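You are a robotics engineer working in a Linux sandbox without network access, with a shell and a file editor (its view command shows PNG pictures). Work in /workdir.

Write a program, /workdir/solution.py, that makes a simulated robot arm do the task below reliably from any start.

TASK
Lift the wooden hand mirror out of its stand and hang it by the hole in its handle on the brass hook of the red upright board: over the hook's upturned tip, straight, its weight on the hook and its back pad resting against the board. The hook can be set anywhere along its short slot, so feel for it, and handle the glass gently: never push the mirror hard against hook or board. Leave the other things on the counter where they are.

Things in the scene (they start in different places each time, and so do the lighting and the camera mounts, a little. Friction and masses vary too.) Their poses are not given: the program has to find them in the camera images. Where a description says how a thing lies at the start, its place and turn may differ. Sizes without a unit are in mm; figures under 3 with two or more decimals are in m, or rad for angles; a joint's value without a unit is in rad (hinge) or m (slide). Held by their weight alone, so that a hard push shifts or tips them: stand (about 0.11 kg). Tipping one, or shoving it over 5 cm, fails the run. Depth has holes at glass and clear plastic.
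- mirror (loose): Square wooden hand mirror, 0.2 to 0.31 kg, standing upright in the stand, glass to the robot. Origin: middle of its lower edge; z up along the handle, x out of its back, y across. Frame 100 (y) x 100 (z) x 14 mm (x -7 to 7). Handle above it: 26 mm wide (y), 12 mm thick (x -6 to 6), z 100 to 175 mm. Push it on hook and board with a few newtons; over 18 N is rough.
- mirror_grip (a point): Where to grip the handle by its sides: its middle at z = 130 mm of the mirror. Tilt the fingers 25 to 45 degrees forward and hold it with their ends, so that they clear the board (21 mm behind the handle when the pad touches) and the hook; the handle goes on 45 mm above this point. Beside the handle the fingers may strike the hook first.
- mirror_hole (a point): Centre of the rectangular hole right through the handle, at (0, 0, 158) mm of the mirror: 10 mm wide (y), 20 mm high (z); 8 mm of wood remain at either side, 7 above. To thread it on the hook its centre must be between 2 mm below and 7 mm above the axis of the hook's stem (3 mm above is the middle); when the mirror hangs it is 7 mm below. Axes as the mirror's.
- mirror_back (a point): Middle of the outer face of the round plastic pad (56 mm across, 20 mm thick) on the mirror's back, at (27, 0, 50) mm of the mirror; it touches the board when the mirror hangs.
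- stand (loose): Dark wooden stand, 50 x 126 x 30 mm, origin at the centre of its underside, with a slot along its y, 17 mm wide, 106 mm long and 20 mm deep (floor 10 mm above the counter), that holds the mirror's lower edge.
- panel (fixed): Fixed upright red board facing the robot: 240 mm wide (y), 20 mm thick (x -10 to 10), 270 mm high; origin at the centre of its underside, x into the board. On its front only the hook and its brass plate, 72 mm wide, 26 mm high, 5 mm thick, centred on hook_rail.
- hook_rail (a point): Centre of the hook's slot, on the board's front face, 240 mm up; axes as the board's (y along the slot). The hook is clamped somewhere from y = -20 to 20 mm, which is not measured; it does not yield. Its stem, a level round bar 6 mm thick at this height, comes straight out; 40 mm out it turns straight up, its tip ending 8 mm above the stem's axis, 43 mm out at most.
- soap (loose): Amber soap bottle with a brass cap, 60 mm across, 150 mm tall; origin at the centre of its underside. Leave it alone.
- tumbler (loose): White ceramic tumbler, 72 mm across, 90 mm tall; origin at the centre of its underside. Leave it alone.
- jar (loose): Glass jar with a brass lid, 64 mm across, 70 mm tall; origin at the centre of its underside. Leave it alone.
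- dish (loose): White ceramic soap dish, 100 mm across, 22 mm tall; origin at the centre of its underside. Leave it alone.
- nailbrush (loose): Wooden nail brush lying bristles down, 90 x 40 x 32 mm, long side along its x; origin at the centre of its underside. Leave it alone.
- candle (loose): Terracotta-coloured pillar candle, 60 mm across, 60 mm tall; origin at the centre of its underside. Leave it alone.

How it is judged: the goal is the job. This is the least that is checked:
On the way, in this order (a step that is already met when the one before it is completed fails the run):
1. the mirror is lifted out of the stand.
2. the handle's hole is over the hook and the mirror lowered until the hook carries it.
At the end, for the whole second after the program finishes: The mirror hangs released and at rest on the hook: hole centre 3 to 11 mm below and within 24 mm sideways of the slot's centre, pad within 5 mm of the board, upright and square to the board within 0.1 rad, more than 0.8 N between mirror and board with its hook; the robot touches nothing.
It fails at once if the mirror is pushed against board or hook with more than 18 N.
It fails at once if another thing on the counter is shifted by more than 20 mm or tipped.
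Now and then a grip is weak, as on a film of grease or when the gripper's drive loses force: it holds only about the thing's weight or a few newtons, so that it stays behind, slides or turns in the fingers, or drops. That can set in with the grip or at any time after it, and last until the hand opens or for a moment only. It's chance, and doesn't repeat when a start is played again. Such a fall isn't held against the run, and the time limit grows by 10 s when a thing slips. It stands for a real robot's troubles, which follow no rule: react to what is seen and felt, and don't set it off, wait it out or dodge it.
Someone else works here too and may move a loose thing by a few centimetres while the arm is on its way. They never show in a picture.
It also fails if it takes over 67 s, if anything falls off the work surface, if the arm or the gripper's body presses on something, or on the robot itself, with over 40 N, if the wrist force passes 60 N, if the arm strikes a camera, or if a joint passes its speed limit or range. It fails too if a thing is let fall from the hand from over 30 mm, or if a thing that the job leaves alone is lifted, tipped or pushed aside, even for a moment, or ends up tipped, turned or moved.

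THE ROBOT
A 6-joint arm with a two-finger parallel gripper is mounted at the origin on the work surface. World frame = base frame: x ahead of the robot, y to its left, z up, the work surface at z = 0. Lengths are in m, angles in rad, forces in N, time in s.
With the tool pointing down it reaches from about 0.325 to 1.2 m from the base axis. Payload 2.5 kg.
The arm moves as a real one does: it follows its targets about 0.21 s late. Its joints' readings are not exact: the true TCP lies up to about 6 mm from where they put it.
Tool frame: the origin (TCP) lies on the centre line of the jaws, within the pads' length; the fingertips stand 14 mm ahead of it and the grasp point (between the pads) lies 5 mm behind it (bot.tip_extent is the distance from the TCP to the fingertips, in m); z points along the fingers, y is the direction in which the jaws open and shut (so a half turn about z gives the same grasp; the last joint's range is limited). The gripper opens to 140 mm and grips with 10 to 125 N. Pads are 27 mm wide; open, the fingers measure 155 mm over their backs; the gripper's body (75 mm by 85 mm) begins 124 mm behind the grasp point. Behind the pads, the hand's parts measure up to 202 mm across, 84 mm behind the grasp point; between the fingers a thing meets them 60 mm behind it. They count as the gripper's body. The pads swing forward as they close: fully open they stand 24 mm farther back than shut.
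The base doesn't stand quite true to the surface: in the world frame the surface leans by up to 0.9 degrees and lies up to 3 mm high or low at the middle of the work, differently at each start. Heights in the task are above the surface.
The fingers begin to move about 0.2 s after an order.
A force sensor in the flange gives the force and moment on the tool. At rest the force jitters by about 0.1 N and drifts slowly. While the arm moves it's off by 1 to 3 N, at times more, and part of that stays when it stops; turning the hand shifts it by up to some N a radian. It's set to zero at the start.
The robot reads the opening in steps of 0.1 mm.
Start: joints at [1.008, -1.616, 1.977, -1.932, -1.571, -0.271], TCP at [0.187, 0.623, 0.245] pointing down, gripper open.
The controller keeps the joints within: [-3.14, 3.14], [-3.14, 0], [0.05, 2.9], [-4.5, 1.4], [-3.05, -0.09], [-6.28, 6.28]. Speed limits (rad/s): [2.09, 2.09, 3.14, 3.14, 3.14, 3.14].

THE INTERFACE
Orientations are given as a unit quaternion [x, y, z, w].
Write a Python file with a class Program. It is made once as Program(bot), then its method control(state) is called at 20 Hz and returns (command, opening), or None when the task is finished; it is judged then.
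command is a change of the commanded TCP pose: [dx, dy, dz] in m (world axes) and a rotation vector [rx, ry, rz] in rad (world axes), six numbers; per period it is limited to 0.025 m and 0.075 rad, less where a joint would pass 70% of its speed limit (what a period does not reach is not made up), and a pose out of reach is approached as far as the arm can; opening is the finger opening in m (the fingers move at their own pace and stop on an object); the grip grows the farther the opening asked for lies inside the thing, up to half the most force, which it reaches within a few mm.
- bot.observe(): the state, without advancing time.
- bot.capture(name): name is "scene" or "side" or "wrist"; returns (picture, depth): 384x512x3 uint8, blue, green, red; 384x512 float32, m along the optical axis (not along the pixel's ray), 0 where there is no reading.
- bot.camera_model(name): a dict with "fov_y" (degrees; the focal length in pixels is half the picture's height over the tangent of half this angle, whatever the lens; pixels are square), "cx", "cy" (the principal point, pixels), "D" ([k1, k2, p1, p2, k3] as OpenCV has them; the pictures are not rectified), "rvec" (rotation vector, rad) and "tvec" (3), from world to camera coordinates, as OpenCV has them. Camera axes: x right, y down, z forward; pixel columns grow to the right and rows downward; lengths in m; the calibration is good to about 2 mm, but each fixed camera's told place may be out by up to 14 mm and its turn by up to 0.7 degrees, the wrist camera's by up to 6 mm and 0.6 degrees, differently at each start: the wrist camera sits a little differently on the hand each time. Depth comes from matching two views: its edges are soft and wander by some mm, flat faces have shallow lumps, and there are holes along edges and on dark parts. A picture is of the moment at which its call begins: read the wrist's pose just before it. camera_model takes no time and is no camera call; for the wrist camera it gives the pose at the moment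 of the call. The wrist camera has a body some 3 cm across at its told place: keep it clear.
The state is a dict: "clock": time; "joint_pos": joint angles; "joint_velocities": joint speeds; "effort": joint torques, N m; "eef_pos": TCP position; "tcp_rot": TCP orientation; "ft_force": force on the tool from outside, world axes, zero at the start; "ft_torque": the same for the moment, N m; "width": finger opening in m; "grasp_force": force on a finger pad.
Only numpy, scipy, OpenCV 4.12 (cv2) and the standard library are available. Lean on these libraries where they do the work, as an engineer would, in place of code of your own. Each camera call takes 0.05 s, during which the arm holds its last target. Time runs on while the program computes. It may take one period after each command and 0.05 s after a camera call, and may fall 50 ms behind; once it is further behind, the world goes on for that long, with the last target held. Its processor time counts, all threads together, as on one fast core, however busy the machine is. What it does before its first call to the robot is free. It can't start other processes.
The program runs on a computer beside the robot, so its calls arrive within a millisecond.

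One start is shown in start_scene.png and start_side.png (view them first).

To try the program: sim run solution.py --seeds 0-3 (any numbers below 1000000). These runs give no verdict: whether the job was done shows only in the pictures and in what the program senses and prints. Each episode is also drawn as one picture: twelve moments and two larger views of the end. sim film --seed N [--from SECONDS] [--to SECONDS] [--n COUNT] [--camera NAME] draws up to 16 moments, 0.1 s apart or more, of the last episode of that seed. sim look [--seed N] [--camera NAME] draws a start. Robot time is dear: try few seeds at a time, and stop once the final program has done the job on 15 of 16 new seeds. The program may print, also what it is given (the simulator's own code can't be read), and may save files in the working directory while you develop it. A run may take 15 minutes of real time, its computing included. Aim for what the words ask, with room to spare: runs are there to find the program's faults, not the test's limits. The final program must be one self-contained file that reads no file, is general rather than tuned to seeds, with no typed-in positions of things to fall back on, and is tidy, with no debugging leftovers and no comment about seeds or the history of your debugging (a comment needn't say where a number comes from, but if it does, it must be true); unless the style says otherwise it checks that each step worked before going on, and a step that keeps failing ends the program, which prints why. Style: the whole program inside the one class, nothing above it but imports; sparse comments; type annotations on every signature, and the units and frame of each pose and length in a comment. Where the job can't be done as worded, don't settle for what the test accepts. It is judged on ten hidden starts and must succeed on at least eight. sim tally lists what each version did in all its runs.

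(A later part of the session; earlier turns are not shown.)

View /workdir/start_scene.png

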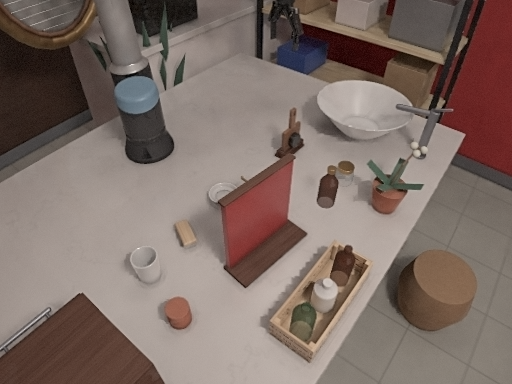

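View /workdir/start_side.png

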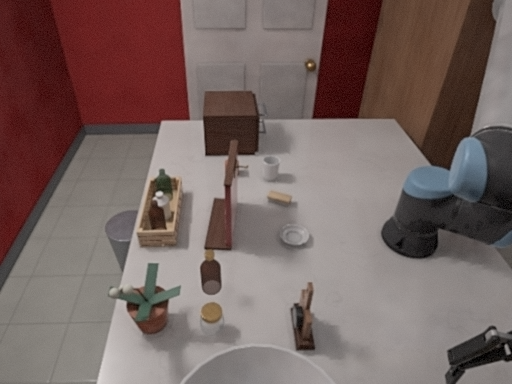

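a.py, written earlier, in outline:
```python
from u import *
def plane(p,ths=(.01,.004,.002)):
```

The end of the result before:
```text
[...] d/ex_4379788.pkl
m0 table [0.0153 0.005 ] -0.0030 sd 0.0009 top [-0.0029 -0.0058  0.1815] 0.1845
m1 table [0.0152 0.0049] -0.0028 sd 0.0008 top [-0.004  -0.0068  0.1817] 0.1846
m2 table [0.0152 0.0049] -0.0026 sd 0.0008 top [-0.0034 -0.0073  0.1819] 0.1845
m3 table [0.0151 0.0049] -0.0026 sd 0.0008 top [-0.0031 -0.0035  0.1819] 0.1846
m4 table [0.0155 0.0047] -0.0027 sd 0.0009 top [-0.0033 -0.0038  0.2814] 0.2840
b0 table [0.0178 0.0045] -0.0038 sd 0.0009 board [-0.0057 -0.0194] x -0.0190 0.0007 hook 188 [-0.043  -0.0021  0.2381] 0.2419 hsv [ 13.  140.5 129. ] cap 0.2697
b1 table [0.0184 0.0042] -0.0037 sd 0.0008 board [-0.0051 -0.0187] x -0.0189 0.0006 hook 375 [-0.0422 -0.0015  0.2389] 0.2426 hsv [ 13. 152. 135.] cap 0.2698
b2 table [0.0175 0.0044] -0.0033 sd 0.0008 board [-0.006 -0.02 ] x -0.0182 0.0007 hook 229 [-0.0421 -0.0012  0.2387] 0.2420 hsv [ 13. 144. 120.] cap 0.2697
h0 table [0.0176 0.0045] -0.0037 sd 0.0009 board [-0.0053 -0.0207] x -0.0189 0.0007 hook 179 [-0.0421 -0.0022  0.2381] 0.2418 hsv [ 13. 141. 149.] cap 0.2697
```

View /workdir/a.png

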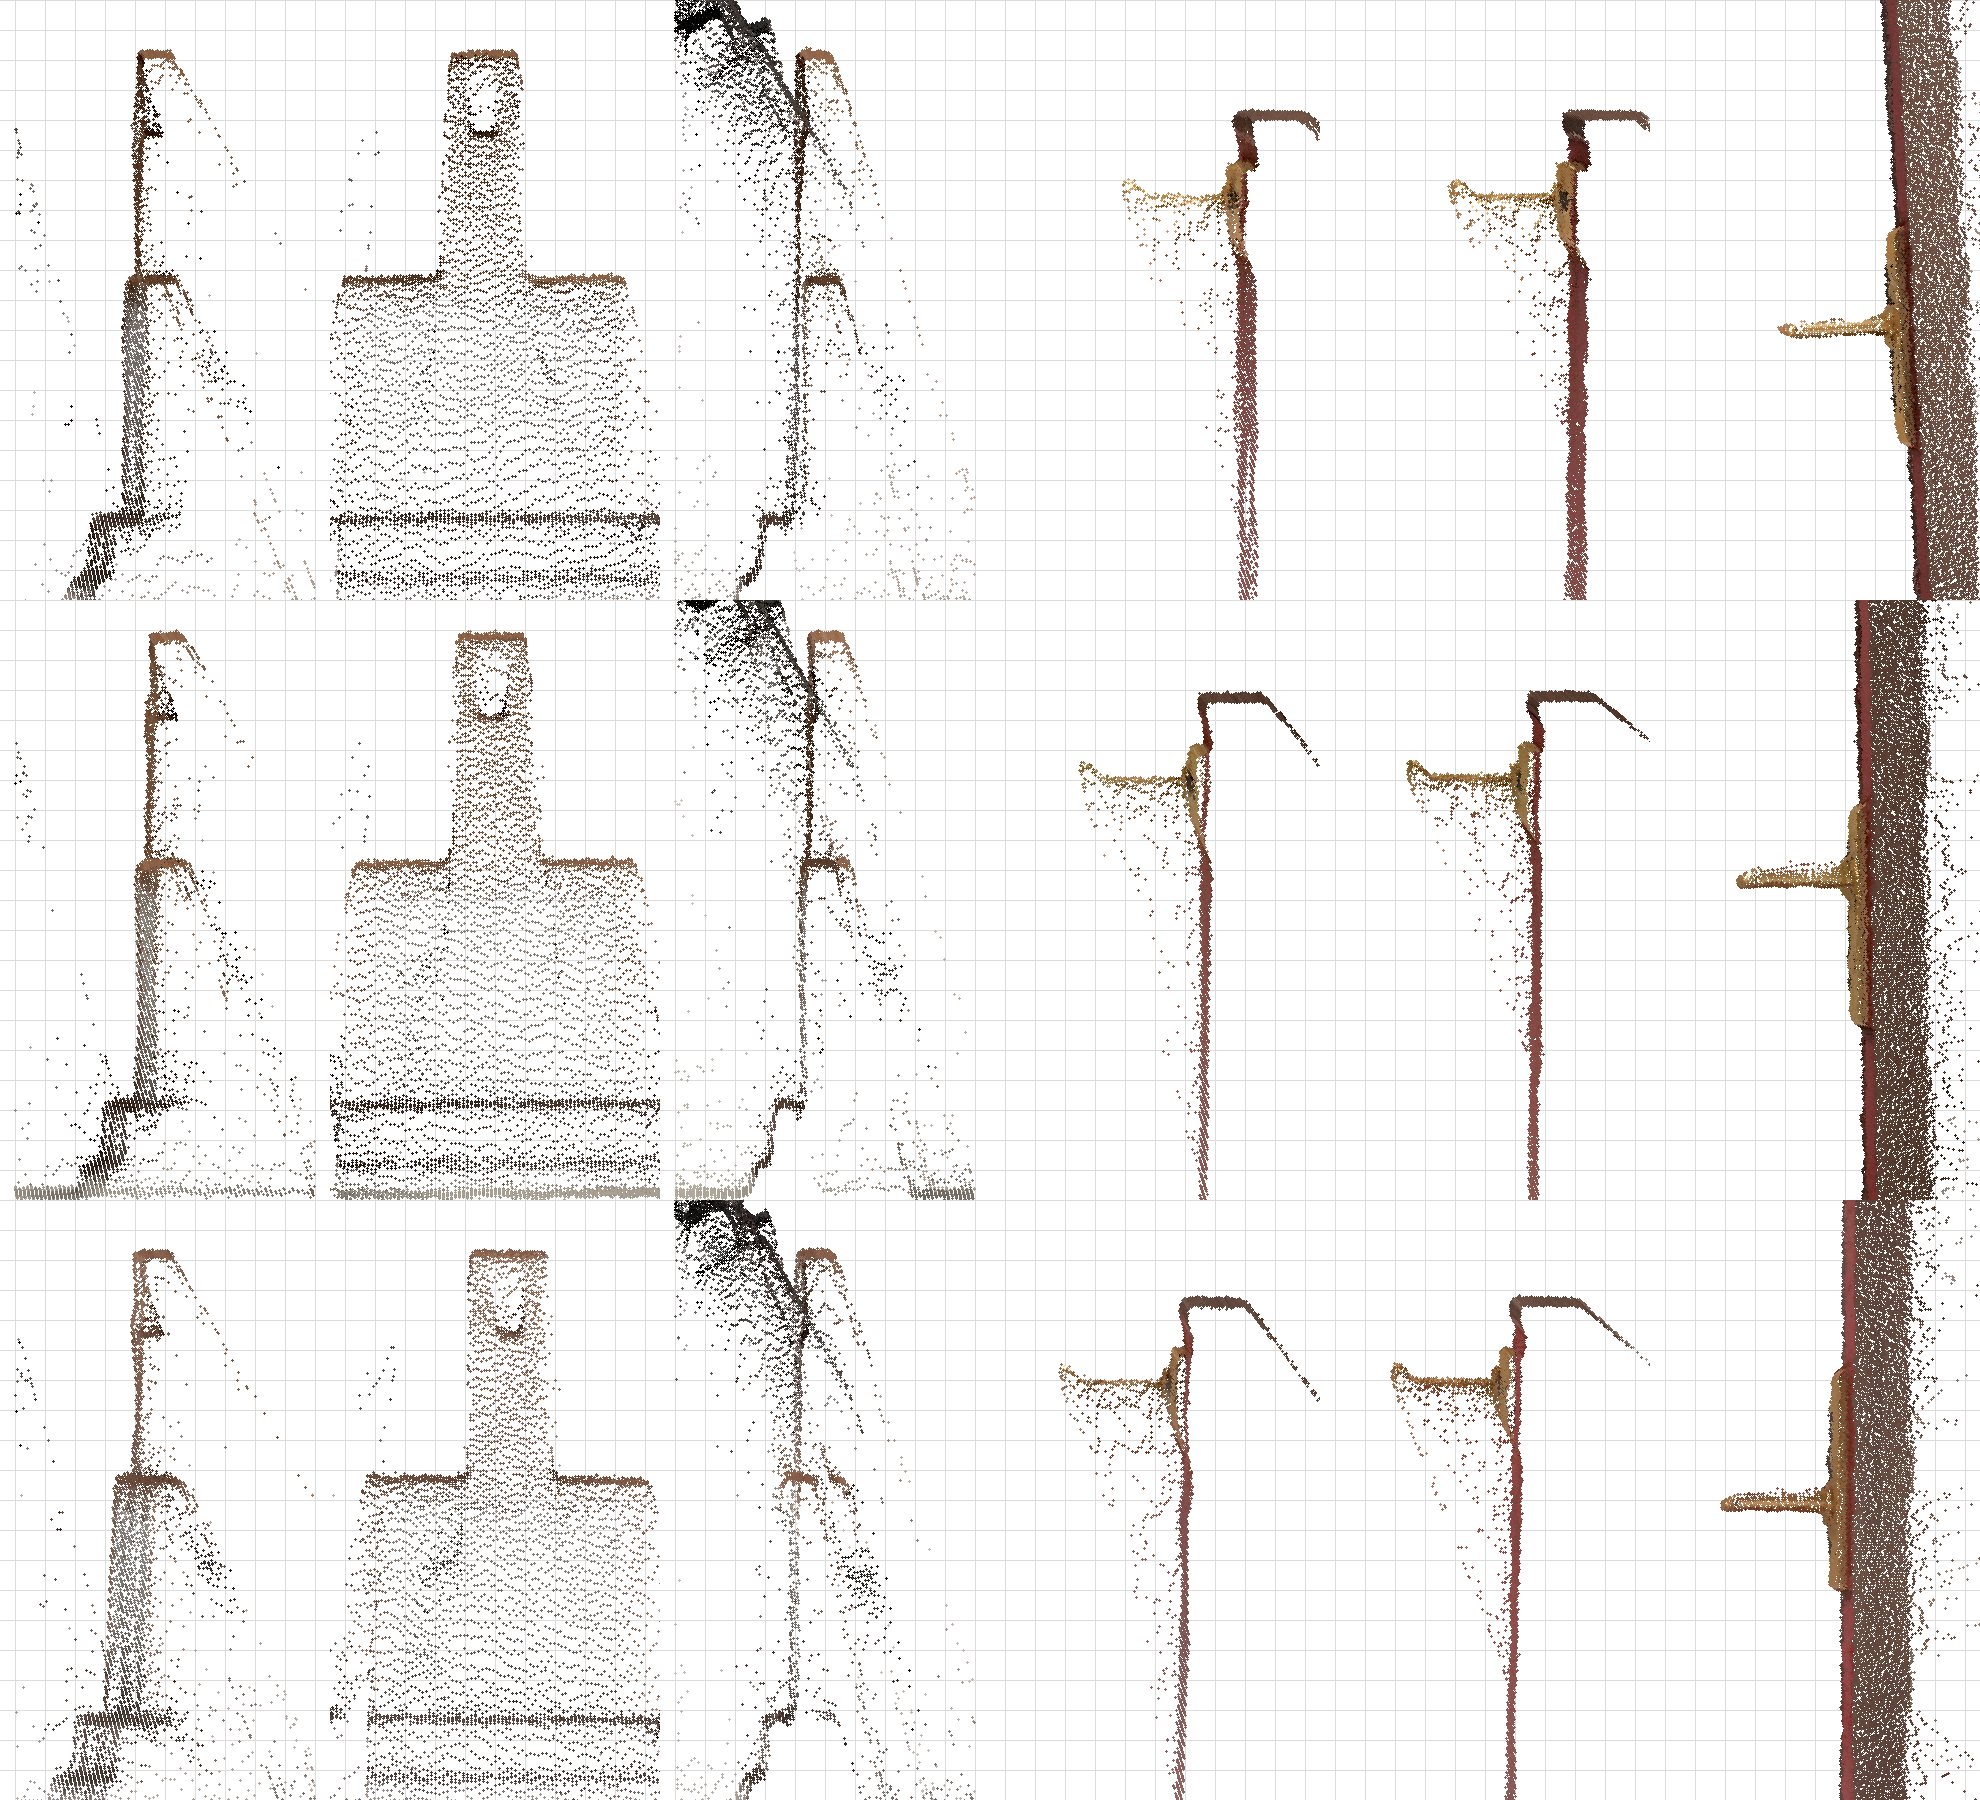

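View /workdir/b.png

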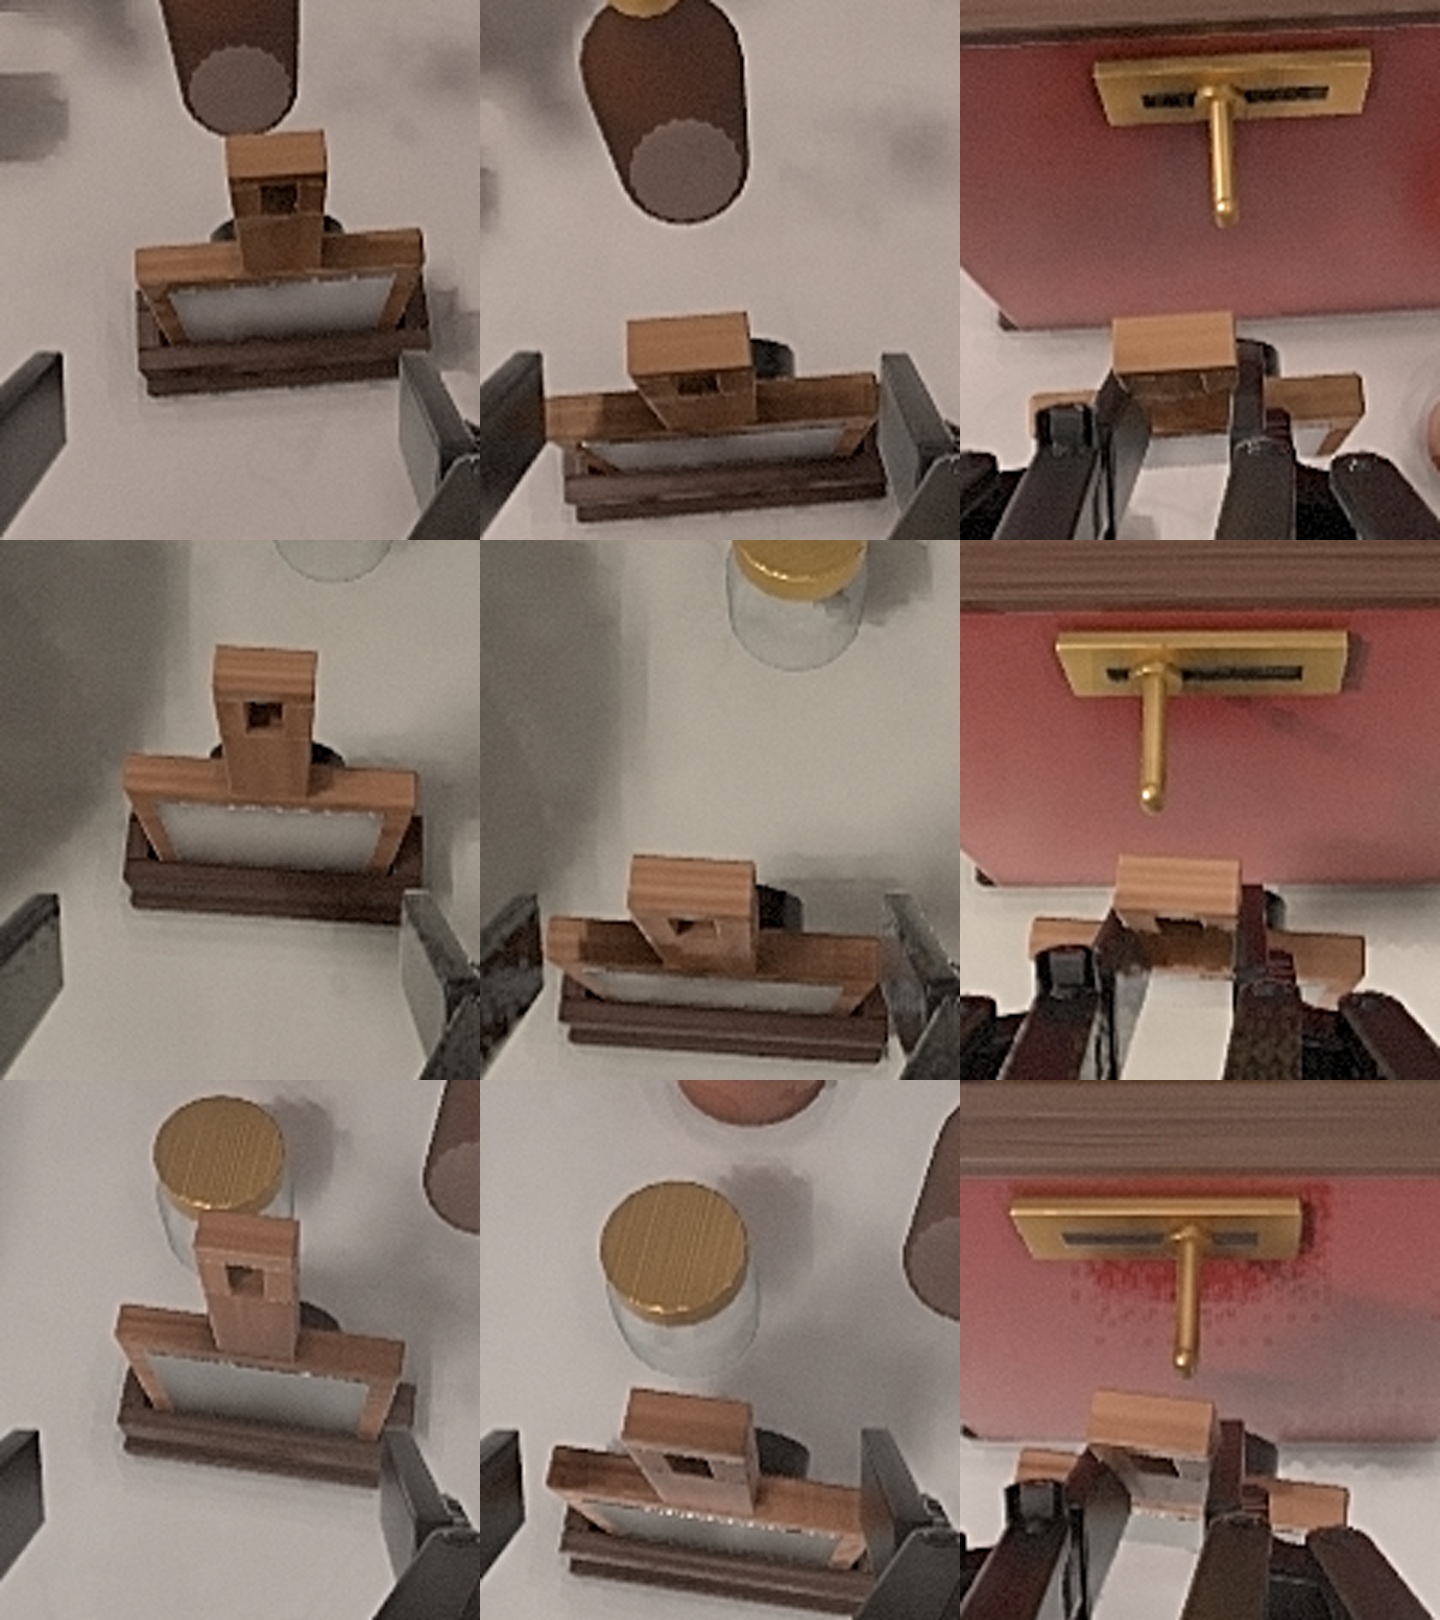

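```bash
cd /workdir; cat > solution.py <<'E'
from types import SimpleNamespace
from typing import Any, Callable, Generator, Optional, Sequence

import cv2
import numpy as np
from scipy import ndimage
from scipy.optimize import least_squares
from scipy.spatial.transform import Rotation, Slerp


class Program:
    """Hangs the hand mirror on the board's hook.

    Units: m, rad, N, s. A pose is a 4x4 matrix in the world frame unless a comment
    says otherwise. Mirror and tool frames are the task's. The board frame has its
    origin at the foot of the front face, the hook frame where the stem's axis meets
    that face; both have x into the board and z up.
    """

    class Setback(Exception):
        """A step did not work."""

    DT = 0.05
    # Mirror frame, m: corners of frame, handle and pad (as a box), then key points.
    BOXES = np.array([[[-0.007, -0.050, 0.000], [0.007, 0.050, 0.100]],
                      [[-0.006, -0.013, 0.100], [0.006, 0.013, 0.175]],
                      [[0.007, -0.025, 0.025], [0.027, 0.025, 0.075]]])
    GRIP_Z, HOLE_Z, TOP_Z, PAD_X = 0.130, 0.158, 0.175, 0.027
    # Hook frame, m: the hole centre's height to thread and to hang.
    THREAD_Z, HANG_Z = 0.003, -0.007
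    # Heights above the counter, m.
    SLOT_FLOOR, HOOK_HEIGHT, BOARD_HEIGHT = 0.010, 0.240, 0.270
    HANDLE_WIDTH, STEM_WIDTH, OPEN = 0.026, 0.006, 0.095  # m
    TILT = np.radians(29)  # fingers forward of the handle's axis, rad

    def __init__(self, bot: Any) -> None:
        self.bot = bot
        self.state = bot.observe()
        self.rays = {n: self.pixel_rays(bot.camera_model(n)) for n in ("scene", "side", "wrist")}
        self.target = self.tcp()  # commanded TCP pose
        self.opening = self.state["width"]
        self.camera_shift = 0.0  # wrist camera's mounting error along tool y, m
        self.held = None  # mirror pose in the tool frame while it is carried
        self.weight = 0.0
        self.board = np.eye(4)
        self.clutter = np.empty((0, 3))  # world points on the other things
        self.steps = self.job()

    def control(self, state: dict) -> Optional[tuple[np.ndarray, float]]:
        self.state = state
        try:
            return next(self.steps, None)
        except self.Setback as why:
            print(f"Giving up: {why}.")
            return None

    # ---- Geometry ----

    @staticmethod
    def pose(position: Sequence[float] = (0, 0, 0), turn: Sequence[float] = (0, 0, 0)) -> np.ndarray:
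        """Pose from a position (m) and a rotation vector (rad) in any one frame."""
        pose = np.eye(4)
        pose[:3, :3] = Rotation.from_rotvec(turn).as_matrix()
        pose[:3, 3] = position
        return pose

    @staticmethod
    def turn_of(pose: np.ndarray) -> np.ndarray:
        return Rotation.from_matrix(pose[:3, :3]).as_rotvec()

    @staticmethod
    def local(frame: np.ndarray, points: np.ndarray) -> np.ndarray:
        """World points in the given frame."""
        return (points - frame[:3, 3]) @ frame[:3, :3]

    @staticmethod
    def within(points: np.ndarray, low: Sequence[float], high: Sequence[float]) -> np.ndarray:
        return np.all((points > low) & (points < high), axis=-1)

    @staticmethod
    def frame_of(origin: np.ndarray, x: np.ndarray, roughly_z: np.ndarray) -> np.ndarray:
        y = np.cross(roughly_z, x)
        axes = np.column_stack([x, y, np.cross(x, y)])
        frame = np.eye(4)
        frame[:3, :3], frame[:3, 3] = axes / np.linalg.norm(axes, axis=0), origin
        return frame

    def fit_plane(self, points: np.ndarray, towards: Sequence[float], name: str,
                  bands: Sequence[float] = (0.01, 0.004, 0.002)) -> tuple[np.ndarray, np.ndarray]:
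        """Centre and unit normal, in the points' frame, trimming to ever narrower bands (m)."""
        kept = points
        for band in (*bands, bands[-1]):
            if len(kept) < 30:
                raise self.Setback(f"cannot see {name}")
            centre, normal = kept.mean(axis=0), np.linalg.eigh(np.cov(kept.T))[1][:, 0]
            kept = points[np.abs((points - centre) @ normal) < band]
        return centre, normal * np.sign(normal @ towards)

    @staticmethod
    def clusters(points: np.ndarray, cell: float, least: int) -> list[np.ndarray]:
        """Groups of at least `least` points in touching voxels of side `cell` (m)."""
        if len(points) < least:
            return []
        index = tuple(((points - points.min(axis=0)) / cell).astype(int).T)
        grid = np.zeros([i.max() + 1 for i in index], np.int32)
        np.add.at(grid, index, 1)
        labels = ndimage.label(grid >= 2, np.ones((3, 3, 3)))[0][index]
        return [points[labels == k] for k in np.flatnonzero(np.bincount(labels) >= least) if k]

    def tcp(self) -> np.ndarray:
        return self.pose(self.state["eef_pos"], Rotation.from_quat(self.state["tcp_rot"]).as_rotvec())

    def grip_in_mirror(self) -> np.ndarray:
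        """TCP pose in the mirror frame, with the camera looking over the handle's top."""
        return self.pose((0, 0, self.GRIP_Z), (0, -self.TILT, 0)) @ self.pose(turn=(np.pi, 0, 0))

    # ---- Seeing ----

    @staticmethod
    def intrinsics(model: dict) -> np.ndarray:
        focal = 192 / np.tan(np.radians(model["fov_y"]) / 2)
        return np.array([[focal, 0, model["cx"]], [0, focal, model["cy"]], [0, 0, 1]])

    def pixel_rays(self, model: dict) -> np.ndarray:
        pixels = np.dstack(np.meshgrid(np.arange(512.0), np.arange(384.0))).reshape(-1, 1, 2)
        flat = cv2.undistortPoints(pixels, self.intrinsics(model), model["D"])
        return np.dstack([flat.reshape(384, 512, 2), np.ones((384, 512))])

    def look(self, name: str = "wrist") -> SimpleNamespace:
        """A picture, its camera's pose and its world points, less those on the hand."""
        self.state = self.bot.observe()
        tcp, model = self.tcp(), self.bot.camera_model(name)
        picture, depth = self.bot.capture(name)
        camera = np.linalg.inv(self.pose(model["tvec"], model["rvec"]))
        if name == "wrist":
            camera[:3, 3] -= self.camera_shift * tcp[:3, 1]
        points = (self.rays[name] * depth[..., None])[depth > 0] @ camera[:3, :3].T + camera[:3, 3]
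        x, y, z = self.local(tcp, points).T
        fingers = (np.abs(x) < 0.028) & (np.abs(y) > self.state["width"] / 2 - 0.002) & (z < 0.02)
        hand = (fingers | (np.abs(x) < 0.05) & (z < -0.06)) & (np.abs(y) < 0.11)
        return SimpleNamespace(picture=picture, model=model, camera=camera,
                               points=points[~hand], all_points=points)

    def centre_camera(self) -> None:
        """Finds the wrist camera's sideways error from the open pads' inner faces."""
        points = self.local(self.tcp(), self.look().all_points)
        y = points[self.within(points, (-0.02, -0.09, -0.05), (0.02, 0.09, -0.02)), 1]
        if min(np.sum(y > 0), np.sum(y < 0)) > 50:
            self.camera_shift = (np.percentile(y[y > 0], 25) + np.percentile(y[y < 0], 75)) / 2

    def overview(self) -> np.ndarray:
        """Points from the fixed cameras ahead of the robot: world x, y and height above the counter."""
        clouds = []
        for name in ("scene", "side"):
            points = self.look(name).points
            points = points[self.within(points, (0.2, -0.8, -0.04), (1.0, 0.8, 0.33))]
            centre, up = self.fit_plane(points[points[:, 2] < 0.04][::10], (0, 0, 1),
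                                        "the counter", (0.01, 0.005, 0.004))
            points[:, 2] = (points - centre) @ up
            clouds.append(points[points[:, 2] > 0.008])
        return np.vstack(clouds)

    def find_upright(self, groups: list[np.ndarray], width: float, height: float, name: str) -> np.ndarray:
        """Rough pose, on the counter with x away from the robot, of the upright slab of this size (m)."""
        best, found = 3.0, None
        for group in groups:
            axes = np.linalg.eigh(np.cov(group[:, :2].T))[1]
            low, high = np.percentile(group[:, :2] @ axes, [2, 98], axis=0)
            thick, wide = high - low
            misfit = np.linalg.norm([max(thick - 0.04, 0) / 0.02, (wide - width) / 0.015,
                                     (np.percentile(group[:, 2], 99.5) - height) / 0.01])
            if misfit < best:
                best, found = misfit, group
        if found is None:
            raise self.Setback(f"cannot find {name}")
        dx, dy, x, y = cv2.fitLine(found[:, :2].astype(np.float32), cv2.DIST_L1, 0, 1e-4, 1e-3).ravel()
        frame = self.pose((x, y, 0), (0, 0, np.arctan(-dx / dy)))
        crest = self.local(frame, found[found[:, 2] > height - 0.04])
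        return frame @ self.pose((np.median(crest[:, 0]), np.percentile(crest[:, 1], [2, 98]).mean(), 0))

    def fit_mirror(self, view: SimpleNamespace, guess: np.ndarray,
                   free: Sequence[int] = range(6)) -> tuple[np.ndarray, float]:
        """Fits the faces turned to the camera; gives the pose and the share of points they explain.

        `free` picks among x, y, z and the turns about them, in the mirror frame at the hole.
        """
        pivot = self.pose((0, 0, self.HOLE_Z))
        eye, faces = self.local(guess, view.camera[:3, 3]), []
        for box in self.BOXES:
            for axis in np.flatnonzero((eye < box[0]) | (eye > box[1])):
                faces.append(box.copy())
                faces[-1][:, axis] = np.clip(eye[axis], *box[:, axis])
        low, high = np.transpose(faces, (1, 0, 2))[:, :, None]

        def moved(values: np.ndarray) -> np.ndarray:
            step = np.zeros(6)
            step[list(free)] = values
            return guess @ pivot @ self.pose(step[:3] * 0.01, step[3:] * 0.1) @ np.linalg.inv(pivot)

        def gaps(values: np.ndarray, points: np.ndarray) -> np.ndarray:
            points = self.local(moved(values), points)
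            return np.sqrt(np.square(points - np.clip(points, low, high)).sum(axis=2).min(axis=0))

        near = view.points[self.within(self.local(guess, view.points), (-0.025, -0.06, 0.028), (0.03, 0.06, 0.185))]
        near = near[::len(near) // 900 + 1]
        values = np.zeros(len(free))
        near = near[gaps(values, near) < 0.012]
        if len(near) < 100:
            raise self.Setback("cannot see the mirror")
        for scale in (0.003, 0.001):
            values = least_squares(gaps, values, args=(near,), loss="cauchy", f_scale=scale,
                                   ftol=1e-3, max_nfev=12).x
        return moved(values), float(np.mean(gaps(values, near) < 0.002))

    def see_upright_mirror(self, view: SimpleNamespace, guess: np.ndarray, low: Sequence[float],
                           high: Sequence[float], free: Sequence[int] = range(6)) -> np.ndarray:
        """Mirror pose; the handle's top is sought from `low` to `high` (m, mirror axes) off its guessed place."""
        points = self.local(guess, view.points) - (0, 0, self.TOP_Z)
        points = points[self.within(points, low, high)]
        ends = []
        for group in self.clusters(points, 0.003, 100):
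            heights = np.sort(group[:, 2])
            dense = np.flatnonzero(heights[80:] - heights[:-80] < 0.002)
            if len(dense):
                end = group[np.abs(group[:, 2] - heights[dense[-1]]) < 0.002]
                if np.all(np.std(end[:, :2], axis=0) < (0.007, 0.011)):
                    ends.append(np.median(end, axis=0))
        for end in sorted(ends, key=np.linalg.norm):
            mirror, share = self.fit_mirror(view, guess @ self.pose(end), free)
            if share > 0.6:
                top = mirror @ self.pose((0, 0, self.TOP_Z))
                return mirror @ self.pose((0, self.band_offset(view, top, 0.004, self.HANDLE_WIDTH), 0))
        raise self.Setback("the mirror is not where it should be")

    def band_offset(self, view: SimpleNamespace, frame: np.ndarray, reach: float, width: float) -> float:
        """Frame y (m) of the middle of a band `width` wide, from its colour edges at x = +-`reach`, z = 0."""
        step, slack = 0.0002, 13
        half = round(width / 2 / step)
        x, y = np.meshgrid(np.linspace(-reach, reach, 15),
                           np.arange(-half - slack, half + slack + 1) * step, indexing="ij")
        seen = np.linalg.inv(view.camera) @ frame
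        pixels = cv2.projectPoints(np.dstack([x, y, 0 * x]).reshape(-1, 3), self.turn_of(seen), seen[:3, 3],
                                   self.intrinsics(view.model), view.model["D"])[0]
        strip = cv2.remap(view.picture.astype(np.float32),
                          pixels.reshape(*x.shape, 2).astype(np.float32), None, cv2.INTER_CUBIC)
        edge = np.linalg.norm(np.gradient(strip, axis=1), axis=2).mean(axis=0)
        return (np.argmax(edge[:-2 * half] * edge[2 * half:]) - slack) * step

    def see_held(self, view: SimpleNamespace) -> float:
        """Updates the mirror's pose in the hand; gives how far its hole has moved there (m)."""
        tcp = self.tcp()
        before = tcp @ self.held
        mirror = self.see_upright_mirror(view, before, (-0.02, -0.015, -0.05), (0.016, 0.015, 0.012), (0, 2, 4))
        self.held = np.linalg.inv(tcp) @ mirror
        return float(np.linalg.norm((mirror - before) @ (0, 0, self.HOLE_Z, 1)))

    def see_hook(self, view: SimpleNamespace) -> np.ndarray:
        """Hook frame from a wrist view of the board's front."""
        points = self.local(self.board, view.points)
        floor, up = self.fit_plane(points[np.abs(points[:, 2]) < 0.025][::10], (0, 0, 1), "the counter")
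        face = points[self.within(points, (-0.022, -0.1, 0.04), (0.03, 0.1, 0.215))]
        centre, inward = self.fit_plane(face[::3], (1, 0, 0), "the board")
        rail = self.frame_of(centre, inward, up)
        rail = self.board @ rail @ self.pose((0, -centre[1], self.HOOK_HEIGHT - (centre - floor) @ up))
        points = self.local(rail, view.points)
        stem = points[self.within(points, (-0.034, -0.05, -0.006), (-0.013, 0.05, 0.01))]
        if len(stem) < 20:
            raise self.Setback("cannot see the hook")
        crest = points[self.within(points, (0.004, -0.05, 0.02), (0.016, 0.05, 0.04)), 2]
        rise = np.median(crest) - (self.BOARD_HEIGHT - self.HOOK_HEIGHT) if len(crest) > 50 else 0.0
        hook = rail @ self.pose((0, np.median(stem[:, 1]), rise))
        aside = self.band_offset(view, hook @ self.pose((-0.028, 0, 0)), 0.007, self.STEM_WIDTH)
        return hook @ self.pose((0, aside, 0))

    # ---- Moving ----

    def step(self, goal: np.ndarray) -> Generator:
        """Commands this TCP pose for one period."""
        command = np.r_[goal[:3, 3] - self.target[:3, 3], self.turn_of(goal @ np.linalg.inv(self.target))]
        self.target = goal
        yield command, self.opening
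        if self.held is not None and self.state["width"] < self.HANDLE_WIDTH / 2:
            self.held = None
            raise self.Setback("the mirror slipped out of the fingers")

    def rest(self, seconds: float) -> Generator:
        """Holds still; gives the mean force on the tool (world axes)."""
        forces = []
        for _ in range(round(seconds / self.DT)):
            yield from self.step(self.target)
            forces.append(self.state["ft_force"])
        return np.mean(forces, axis=0)

    def move(self, *goals: np.ndarray, speed: float = 0.25, limit: float = 30.0) -> Generator:
        """Moves the TCP through poses at a mean `speed` (m/s); a change of force over `limit` stops it."""
        path = np.array([self.target, *goals])
        turns = Rotation.from_matrix(path[:, :3, :3])
        spans = np.maximum(np.linalg.norm(np.diff(path[:, :3, 3], axis=0), axis=1) / speed,
                           (turns[1:] * turns[:-1].inv()).magnitude() / 0.7) + 1e-3
        knots = np.r_[0, np.cumsum(spans)]
        phase = np.linspace(0, 1, int(knots[-1] / self.DT) + 6)[1:]
        times = np.minimum(phase ** 2 * (3 - 2 * phase), 1) * knots[-1]
        places = np.column_stack([np.interp(times, knots, path[:, i, 3]) for i in range(3)])
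        before = self.state["ft_force"]
        for place, turn in zip(places, Slerp(knots, turns)(times).as_rotvec()):
            clear = self.tcp()
            yield from self.step(self.pose(place, turn))
            if np.linalg.norm(self.state["ft_force"] - before) > limit:
                yield from self.step(clear)
                yield from self.rest(0.5)
                self.target = self.tcp()
                raise self.Setback("the hand met something on its way")
        yield from self.rest(0.35)
        # The controller drops what a period cannot reach, so make up any shortfall.
        if np.linalg.norm(self.state["eef_pos"] - self.target[:3, 3]) > 0.003:
            yield from self.rest(0.3)
            if speed > 0.1:
                self.target = self.tcp()
                yield from self.move(goals[-1], speed=0.1, limit=limit)

    def set_fingers(self, opening: float) -> Generator:
        """Orders a finger opening (m) and waits until the fingers stop."""
        self.opening = opening
        yield from self.rest(0.25)
        for _ in range(15):
            width = self.state["width"]
            yield from self.rest(0.1)
            if abs(self.state["width"] - width) < 0.0005:
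                break

    def feel(self, direction: np.ndarray, travel: float, force: float, zero: np.ndarray) -> Generator:
        """Creeps up to `travel` (m) along a world direction; gives whether `force` over `zero` stopped it."""
        stride, lag = 0.005 * self.DT, 6
        count = max(round(travel / stride), 0)
        for i in range(count + lag):
            yield from self.step(self.pose(direction * stride * (i < count)) @ self.target)
            if (zero - self.state["ft_force"]) @ direction > force:
                ahead = np.clip(count + 3 - i, 0, min(i + 1, 4)) * stride
                yield from self.step(self.pose(-direction * ahead) @ self.target)
                return True
        return False

    # ---- The job ----

    def job(self) -> Generator:
        self.centre_camera()
        mirror = self.survey()
        yield from self.pick_from_stand(mirror)
        yield from self.carry()
        hook = yield from self.thread()
        yield from self.seat(hook)
        yield from self.let_go(hook)
        print("The mirror hangs on the hook.")

    def survey(self) -> np.ndarray:
        """Notes the board and the clutter; gives the mirror's rough pose."""
        points = self.overview()
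        groups = self.clusters(points[points[:, 2] > 0.05], 0.01, 100)
        self.board = self.find_upright(groups, 0.24, self.BOARD_HEIGHT, "the board") @ self.pose((-0.01, 0, 0))
        stand = self.find_upright(groups, 0.1, self.SLOT_FLOOR + self.TOP_Z, "the mirror")
        own = (self.within(self.local(self.board, points), (-0.06, -0.15, 0), (0.1, 0.15, 1))
               | self.within(self.local(stand, points), (-0.04, -0.08, 0), (0.045, 0.08, 1)))
        self.clutter = np.vstack([self.clutter, *self.clusters(points[~own], 0.01, 30)])
        return stand @ self.pose((0, 0, self.SLOT_FLOOR))

    def pick_from_stand(self, mirror: np.ndarray) -> Generator:
        grip = self.grip_in_mirror()
        self.opening = self.OPEN
        yield from self.move(mirror @ self.pose((-0.07, 0, 0.09)) @ grip)
        mirror = self.see_upright_mirror(self.look(), mirror, (-0.08, -0.09, -0.025), (0.08, 0.09, 0.025))
        # Look again at every stop, in case the stand has been moved meanwhile.
        for standoff, slack in (((-0.045, 0, 0.03), 0.01), ((0, 0, 0), 0.003)):
            for _ in range(4):
                aim = mirror
                yield from self.move(aim @ self.pose(standoff) @ grip, speed=0.1, limit=6.0)
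                mirror = self.see_upright_mirror(self.look(), aim, (-0.07, -0.07, -0.015), (0.07, 0.07, 0.015))
                if np.linalg.norm((mirror - aim) @ grip[:, 3]) < slack:
                    break
            else:
                raise self.Setback("the mirror does not stand still")
        empty = yield from self.rest(0.15)
        yield from self.set_fingers(0.0)
        if abs(self.state["width"] - self.HANDLE_WIDTH) > 0.006:
            raise self.Setback("the fingers missed the handle")
        self.held = np.linalg.inv(grip)
        self.see_held(self.look())
        yield from self.move(self.pose((0, 0, 0.04)) @ self.target, speed=0.06)
        self.weight = (empty - (yield from self.rest(0.15)))[2]
        if self.see_held(self.look()) > 0.01:
            raise self.Setback("the mirror slid in the fingers")

    def carry(self) -> Generator:
        """Takes the mirror over the clutter and round the board's edge to face the hook."""
        start = self.target @ self.held
        back = start @ self.pose((-0.04, 0, 0))
        end = self.board @ self.pose((-0.09, 0, self.HOOK_HEIGHT + self.THREAD_Z - self.HOLE_Z))
        route = [back, end]
        x, y, _ = self.local(self.board, back[:3, 3])
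        if abs(y) > 0.19 and np.interp(0.19, (0, abs(y)), (-0.09, x)) > -0.065:
            route.insert(1, self.board @ self.pose((-0.065, np.copysign(0.19, y), 0)))
        height = end[2, 3]  # of the mirror's lower edge
        for a, b in zip(route, route[1:]):
            for between in np.linspace(a, b, 8):
                below = self.within(self.local(between, self.clutter), (-0.05, -0.09, -1), (0.07, 0.09, 1))
                height = max(height, self.clutter[below, 2].max(initial=0) + 0.03)
        route = [self.pose((0, 0, height - p[2, 3])) @ p for p in (start, *route)]
        yield from self.move(*(p @ np.linalg.inv(self.held) for p in (*route, end)), speed=0.2)

    def hole_at(self, hook: np.ndarray, place: Sequence[float]) -> np.ndarray:
        """TCP pose that puts the hole's centre at `place` (m, hook frame).

        The handle leans a trifle towards the board, so that gravity keeps the pad on it.
        """
        return hook @ self.pose(place, (0, 0.012, 0)) @ self.pose((0, 0, -self.HOLE_Z)) @ np.linalg.inv(self.held)

    def hole_of(self, hook: np.ndarray, mirror: np.ndarray) -> np.ndarray:
        """The hole's centre in the hook frame (m)."""
        return self.local(hook, (mirror @ (0, 0, self.HOLE_Z, 1))[:3])

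    def thread(self) -> Generator:
        """Feels the hole over the hook's tip until the pad meets the board; gives the hook frame."""
        view = self.look()
        self.see_held(view)
        hook = self.see_hook(view)
        # Hook frame, m: where to feel next, relative to where the hook is seen.
        for dy, dz in ((0, 0), (0, 0), (0.003, 0), (-0.003, 0), (0, 0.004), (0, -0.004)):
            place = (-0.054, dy, self.THREAD_Z + dz)
            yield from self.move(self.hole_at(hook, place), speed=0.06, limit=6.0)
            view = self.look()
            self.see_held(view)
            hook = self.see_hook(view)
            yield from self.move(self.hole_at(hook, (-0.052, *place[1:])), speed=0.03, limit=6.0)
            self.zero = yield from self.rest(0.2)
            touched = yield from self.feel(hook[:3, 0], 0.032, 1.5, self.zero)
            if touched and self.hole_of(hook, self.tcp() @ self.held)[0] > -0.036:
                return hook
        raise self.Setback("the hole does not go over the hook")

    def seat(self, hook: np.ndarray) -> Generator:
        yield from self.rest(0.4)
        if not (yield from self.feel(-hook[:3, 2], 0.016, 2.0, self.zero)):
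            raise self.Setback("the hook does not take the weight")
        yield from self.rest(0.4)
        self.see_held(self.look())

    def let_go(self, hook: np.ndarray) -> Generator:
        mirror, self.held = self.tcp() @ self.held, None
        yield from self.set_fingers(0.07)
        yield from self.move(self.pose(hook[:3, :3] @ (-0.06, 0, 0.02)) @ self.target, speed=0.1)
        mirror = self.see_upright_mirror(self.look(), mirror, (-0.02, -0.03, -0.02), (0.016, 0.03, 0.012))
        print('final', self.hole_of(hook, mirror), self.turn_of(np.linalg.inv(hook) @ mirror), 'pad', self.local(hook,(mirror@(.027,0,.05,1))[:3]))
E
cat > harness.txt <<'E'

import time as _t, inspect as _i, pickle as _p
np.set_printoptions(precision=4,suppress=True,linewidth=170)
_B=Program
class Program(_B):
    def __init__(s,bot):
        s.tag='%07d'%(abs(bot.camera_model('scene')['tvec'][0])*1e7);s.views=[];s.log=[];s.gf=0;print('tag',s.tag)
        super().__init__(bot)
    def P(s,*a): print('%.2f'%s.state['clock'],*a)
    def control(s,st):
        s.log.append(np.r_[st['clock'],st['eef_pos'],s.target[:3,3],st['ft_force'],st['width'],st['grasp_force'],st['ft_torque']])
        if s.held is not None and abs(st['grasp_force']-s.gf)>10: print('%.2f'%st['clock'],'GF',st['grasp_force'],st['width']);s.gf=st['grasp_force']
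        r=None
        try: r=super().control(st)
        finally:
            if r is None or 66.5<st['clock']<66.6: _p.dump((s.views,np.array(s.log)),open(f'd/run_{s.tag}.pkl','wb'))
        return s.inject(r,st) if r else r
    def inject(s,r,st): return r
    def look(s,name='wrist'):
        v=super().look(name);s.views.append((name,s.state['clock'],v.picture,v.points.astype(np.float32),v.camera,v.model,s.tcp()));return v
    def fit_mirror(s,v,g,*a,**k):
        m,sh=super().fit_mirror(v,g,*a,**k);s.sh=sh
        if s.held is None: s.P('fit',m[:3,3],s.turn_of(m),round(sh,2))
        return m,sh
    def band_offset(s,*a):
        s.bo=super().band_offset(*a);return s.bo
    def see_held(s,v):
        r=super().see_held(v);g=np.linalg.inv(s.held);s.P('held',g[:3,3],'pitch %.3f moved %.4f share %.2f band %.4f'%(s.turn_of(s.grip_in_mirror()@s.held)[1],r,s.sh,s.bo));return r
    def see_hook(s,v):
        h=super().see_hook(v);s.hk=h;b=np.linalg.inv(s.board)@h;s.P('hook',b[:3,3],s.turn_of(b),'band %.4f'%s.bo);return h
    def feel(s,d,t,f,z,*a,**k):
        r=yield from super().feel(d,t,f,z,*a,**k);s.P('feel',r,s.hole_of(s.hk,s.tcp()@s.held) if hasattr(s,'hk') and s.held is not None else '',s.state['ft_force']-z,'w %.2f'%s.weight);return r
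E
cat > go.sh <<'E'
cat solution.py harness.txt $2 > dev.py; sim run dev.py --seeds $1
E
sh go.sh 0-3
```

```text
seed 0: ran (24.3 s)
  peaks (forces smoothed over 0.04 s; joint_speed as a share of its limit): {'wrist_N': 7.45, 'joint_speed': 0.46}
  printed:
    tag 4240682
    2.55 fit [0.524  0.3112 0.0117] [0.0116 0.0107 0.0179] 0.87
    3.80 fit [0.5234 0.3118 0.0123] [0.01   0.0102 0.0308] 0.88
    4.95 fit [0.5231 0.3098 0.0127] [0.0066 0.0106 0.0311] 0.88
    5.80 held [ 0.0004 -0.0002  0.1296] pitch 0.002 moved 0.0006 share 0.85 band 0.0006
    5.90 GF 60.82305695179457 0.023744
    7.25 held [ 0.0004 -0.0001  0.1297] pitch 0.003 moved 0.0002 share 0.89 band 0.0004
    10.75 held [0.0003 0.     0.1297] pitch -0.001 moved 0.0001 share 0.89 band 0.0004
    10.75 hook [-0.0085  0.0098  0.2376] [0.0082 0.0094 0.0091] band 0.0002
    11.85 held [ 0.0005 -0.      0.1297] pitch 0.002 moved 0.0001 share 0.89 band 0.0000
    11.85 hook [-0.0088  0.009   0.2378] [0.0081 0.0065 0.0092] band -0.0004
    18.10 feel True [-0.0266  0.0001  0.0024] [-4.283   0.2102  0.6589] w 3.28
    20.75 feel True [-0.0267  0.     -0.0075] [-5.2902  1.6221  6.8014] w 3.28
    21.15 held [0.0008 0.0001 0.1297] pitch 0.004 moved 0.0003 share 0.73 band 0.0000
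    22.95 fit [ 0.4997 -0.1944  0.0719] [ 0.0037  0.0159 -0.1404] 0.85
    final [-0.0267  0.0007 -0.0082] [-0.0056  0.0096 -0.0009] pad [-0.0007  0.0001 -0.1164]
    The mirror hangs on the hook.
seed 1: ran (24.1 s)
  peaks (forces smoothed over 0.04 s; joint_speed as a share of its limit): {'wrist_N': 5.74, 'joint_speed': 0.4}
  printed:
    tag 4379788
    2.80 fit [0.5965 0.2406 0.0067] [-0.0062  0.0287  0.0282] 0.88
    4.10 fit [0.5968 0.2413 0.007 ] [-0.003   0.0235  0.0178] 0.91
    5.25 fit [0.5965 0.2406 0.0072] [-0.0079  0.0278  0.0375] 0.88
    6.10 held [-0.0003 -0.      0.1299] pitch 0.004 moved 0.0005 share 0.87 band 0.0000
    6.20 GF 61.08400405080829 0.023856
    7.55 held [-0.0001  0.      0.13  ] pitch 0.002 moved 0.0003 share 0.88 band -0.0002
    10.60 held [-0.0001  0.      0.1301] pitch 0.003 moved 0.0001 share 0.87 band 0.0002
    10.60 hook [-0.0152 -0.0035  0.2362] [-0.0045  0.0187  0.0085] band 0.0002
    11.55 held [-0.0004 -0.0006  0.13  ] pitch 0.005 moved 0.0007 share 0.88 band 0.0006
    11.55 hook [-0.0153 -0.0035  0.2363] [-0.0043  0.0187  0.007 ] band 0.0004
    17.95 feel True [-0.0258  0.0001  0.0025] [-3.9282  0.1449  0.5877] w 2.97
    20.55 feel True [-0.0259  0.     -0.0072] [-4.2952  0.4674  5.3308] w 2.97
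    20.95 held [ 0.0002 -0.0006  0.13  ] pitch 0.007 moved 0.0005 share 0.72 band 0.0008
    22.75 fit [ 0.5915 -0.1665  0.0712] [-0.0123  0.0311  0.1259] 0.84
    final [-0.0266 -0.     -0.0077] [-0.0058  0.0132 -0.0118] pad [-0.001  -0.0009 -0.116 ]
    The mirror hangs on the hook.
seed 2: ran (24.4 s)
  peaks (forces smoothed over 0.04 s; joint_speed as a share of its limit): {'wrist_N': 7.41, 'joint_speed': 0.41}
  printed:
    tag 4239637
    3.00 fit [0.5821 0.1342 0.0065] [ 0.0005  0.0054 -0.1061] 0.87
    4.30 fit [0.5819 0.1348 0.0065] [-0.0003  0.0045 -0.1172] 0.89
    5.45 fit [0.5816 0.1356 0.0066] [ 0.0023  0.0088 -0.1179] 0.88
    6.30 held [-0.0002  0.0003  0.13  ] pitch 0.005 moved 0.0005 share 0.85 band -0.0006
    6.40 GF 60.94073312333535 0.023744
    7.75 held [-0.0003  0.0002  0.1301] pitch 0.007 moved 0.0002 share 0.89 band -0.0006
    10.75 held [-0.0002  0.0005  0.1301] pitch 0.005 moved 0.0003 share 0.88 band -0.0008
    10.75 hook [-0.0089 -0.0039  0.2316] [0.0033 0.0025 0.0099] band 0.0016
    11.85 held [-0.0001  0.0005  0.1301] pitch 0.004 moved 0.0001 share 0.90 band -0.0002
    11.85 hook [-0.0091 -0.0057  0.2317] [0.0031 0.0016 0.0104] band -0.0004
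    18.25 feel True [-0.0258  0.0002  0.0025] [-4.5318  0.9548  1.3077] w 3.58
    20.85 feel True [-0.0259  0.0001 -0.0073] [-5.7461  1.8817  6.2294] w 3.58
    21.25 held [0.0002 0.0003 0.13  ] pitch 0.005 moved 0.0003 share 0.77 band -0.0002
    23.05 fit [ 0.5126 -0.2589  0.0661] [ 0.0033  0.0168 -0.1272] 0.82
    final [-0.0262 -0.0001 -0.0077] [-0.0009  0.0154  0.0016] pad [-0.0009 -0.0002 -0.1161]
    The mirror hangs on the hook.
seed 3: ran (8.66 s, 0.06 s of it while the program computed)
  peaks (forces smoothed over 0.04 s; joint_speed as a share of its limit): {'wrist_N': 3.08, 'joint_speed': 0.31}
  printed:
    tag 4205574
    2.56 fit [0.5    0.267  0.0076] [0.0026 0.0083 0.1309] 0.86
    3.86 fit [0.4999 0.2673 0.0079] [0.0039 0.0009 0.1243] 0.88
    5.01 fit [0.5005 0.2655 0.0082] [-0.0041 -0.0056  0.1245] 0.87
    5.86 held [ 0.0002 -0.0005  0.1297] pitch 0.001 moved 0.0006 share 0.89 band 0.0002
    5.96 GF 37.60222861372678 0.024864
    6.01 GF 24.176128878607415 0.0252
    6.51 GF 63.332317038439214 0.02408
    7.31 held [ 0.0023 -0.0007  0.143 ] pitch -0.007 moved 0.0135 share 0.90 band 0.0006
    Giving up: the mirror slid in the fingers.
seed 0 drawn, picture: /workdir/pics/film_15_0.png
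seed 1 drawn, picture: /workdir/pics/film_15_1.png
seed 2 drawn, picture: /workdir/pics/film_15_2.png
seed 3 drawn, picture: /workdir/pics/film_15_3.png
4 run
```

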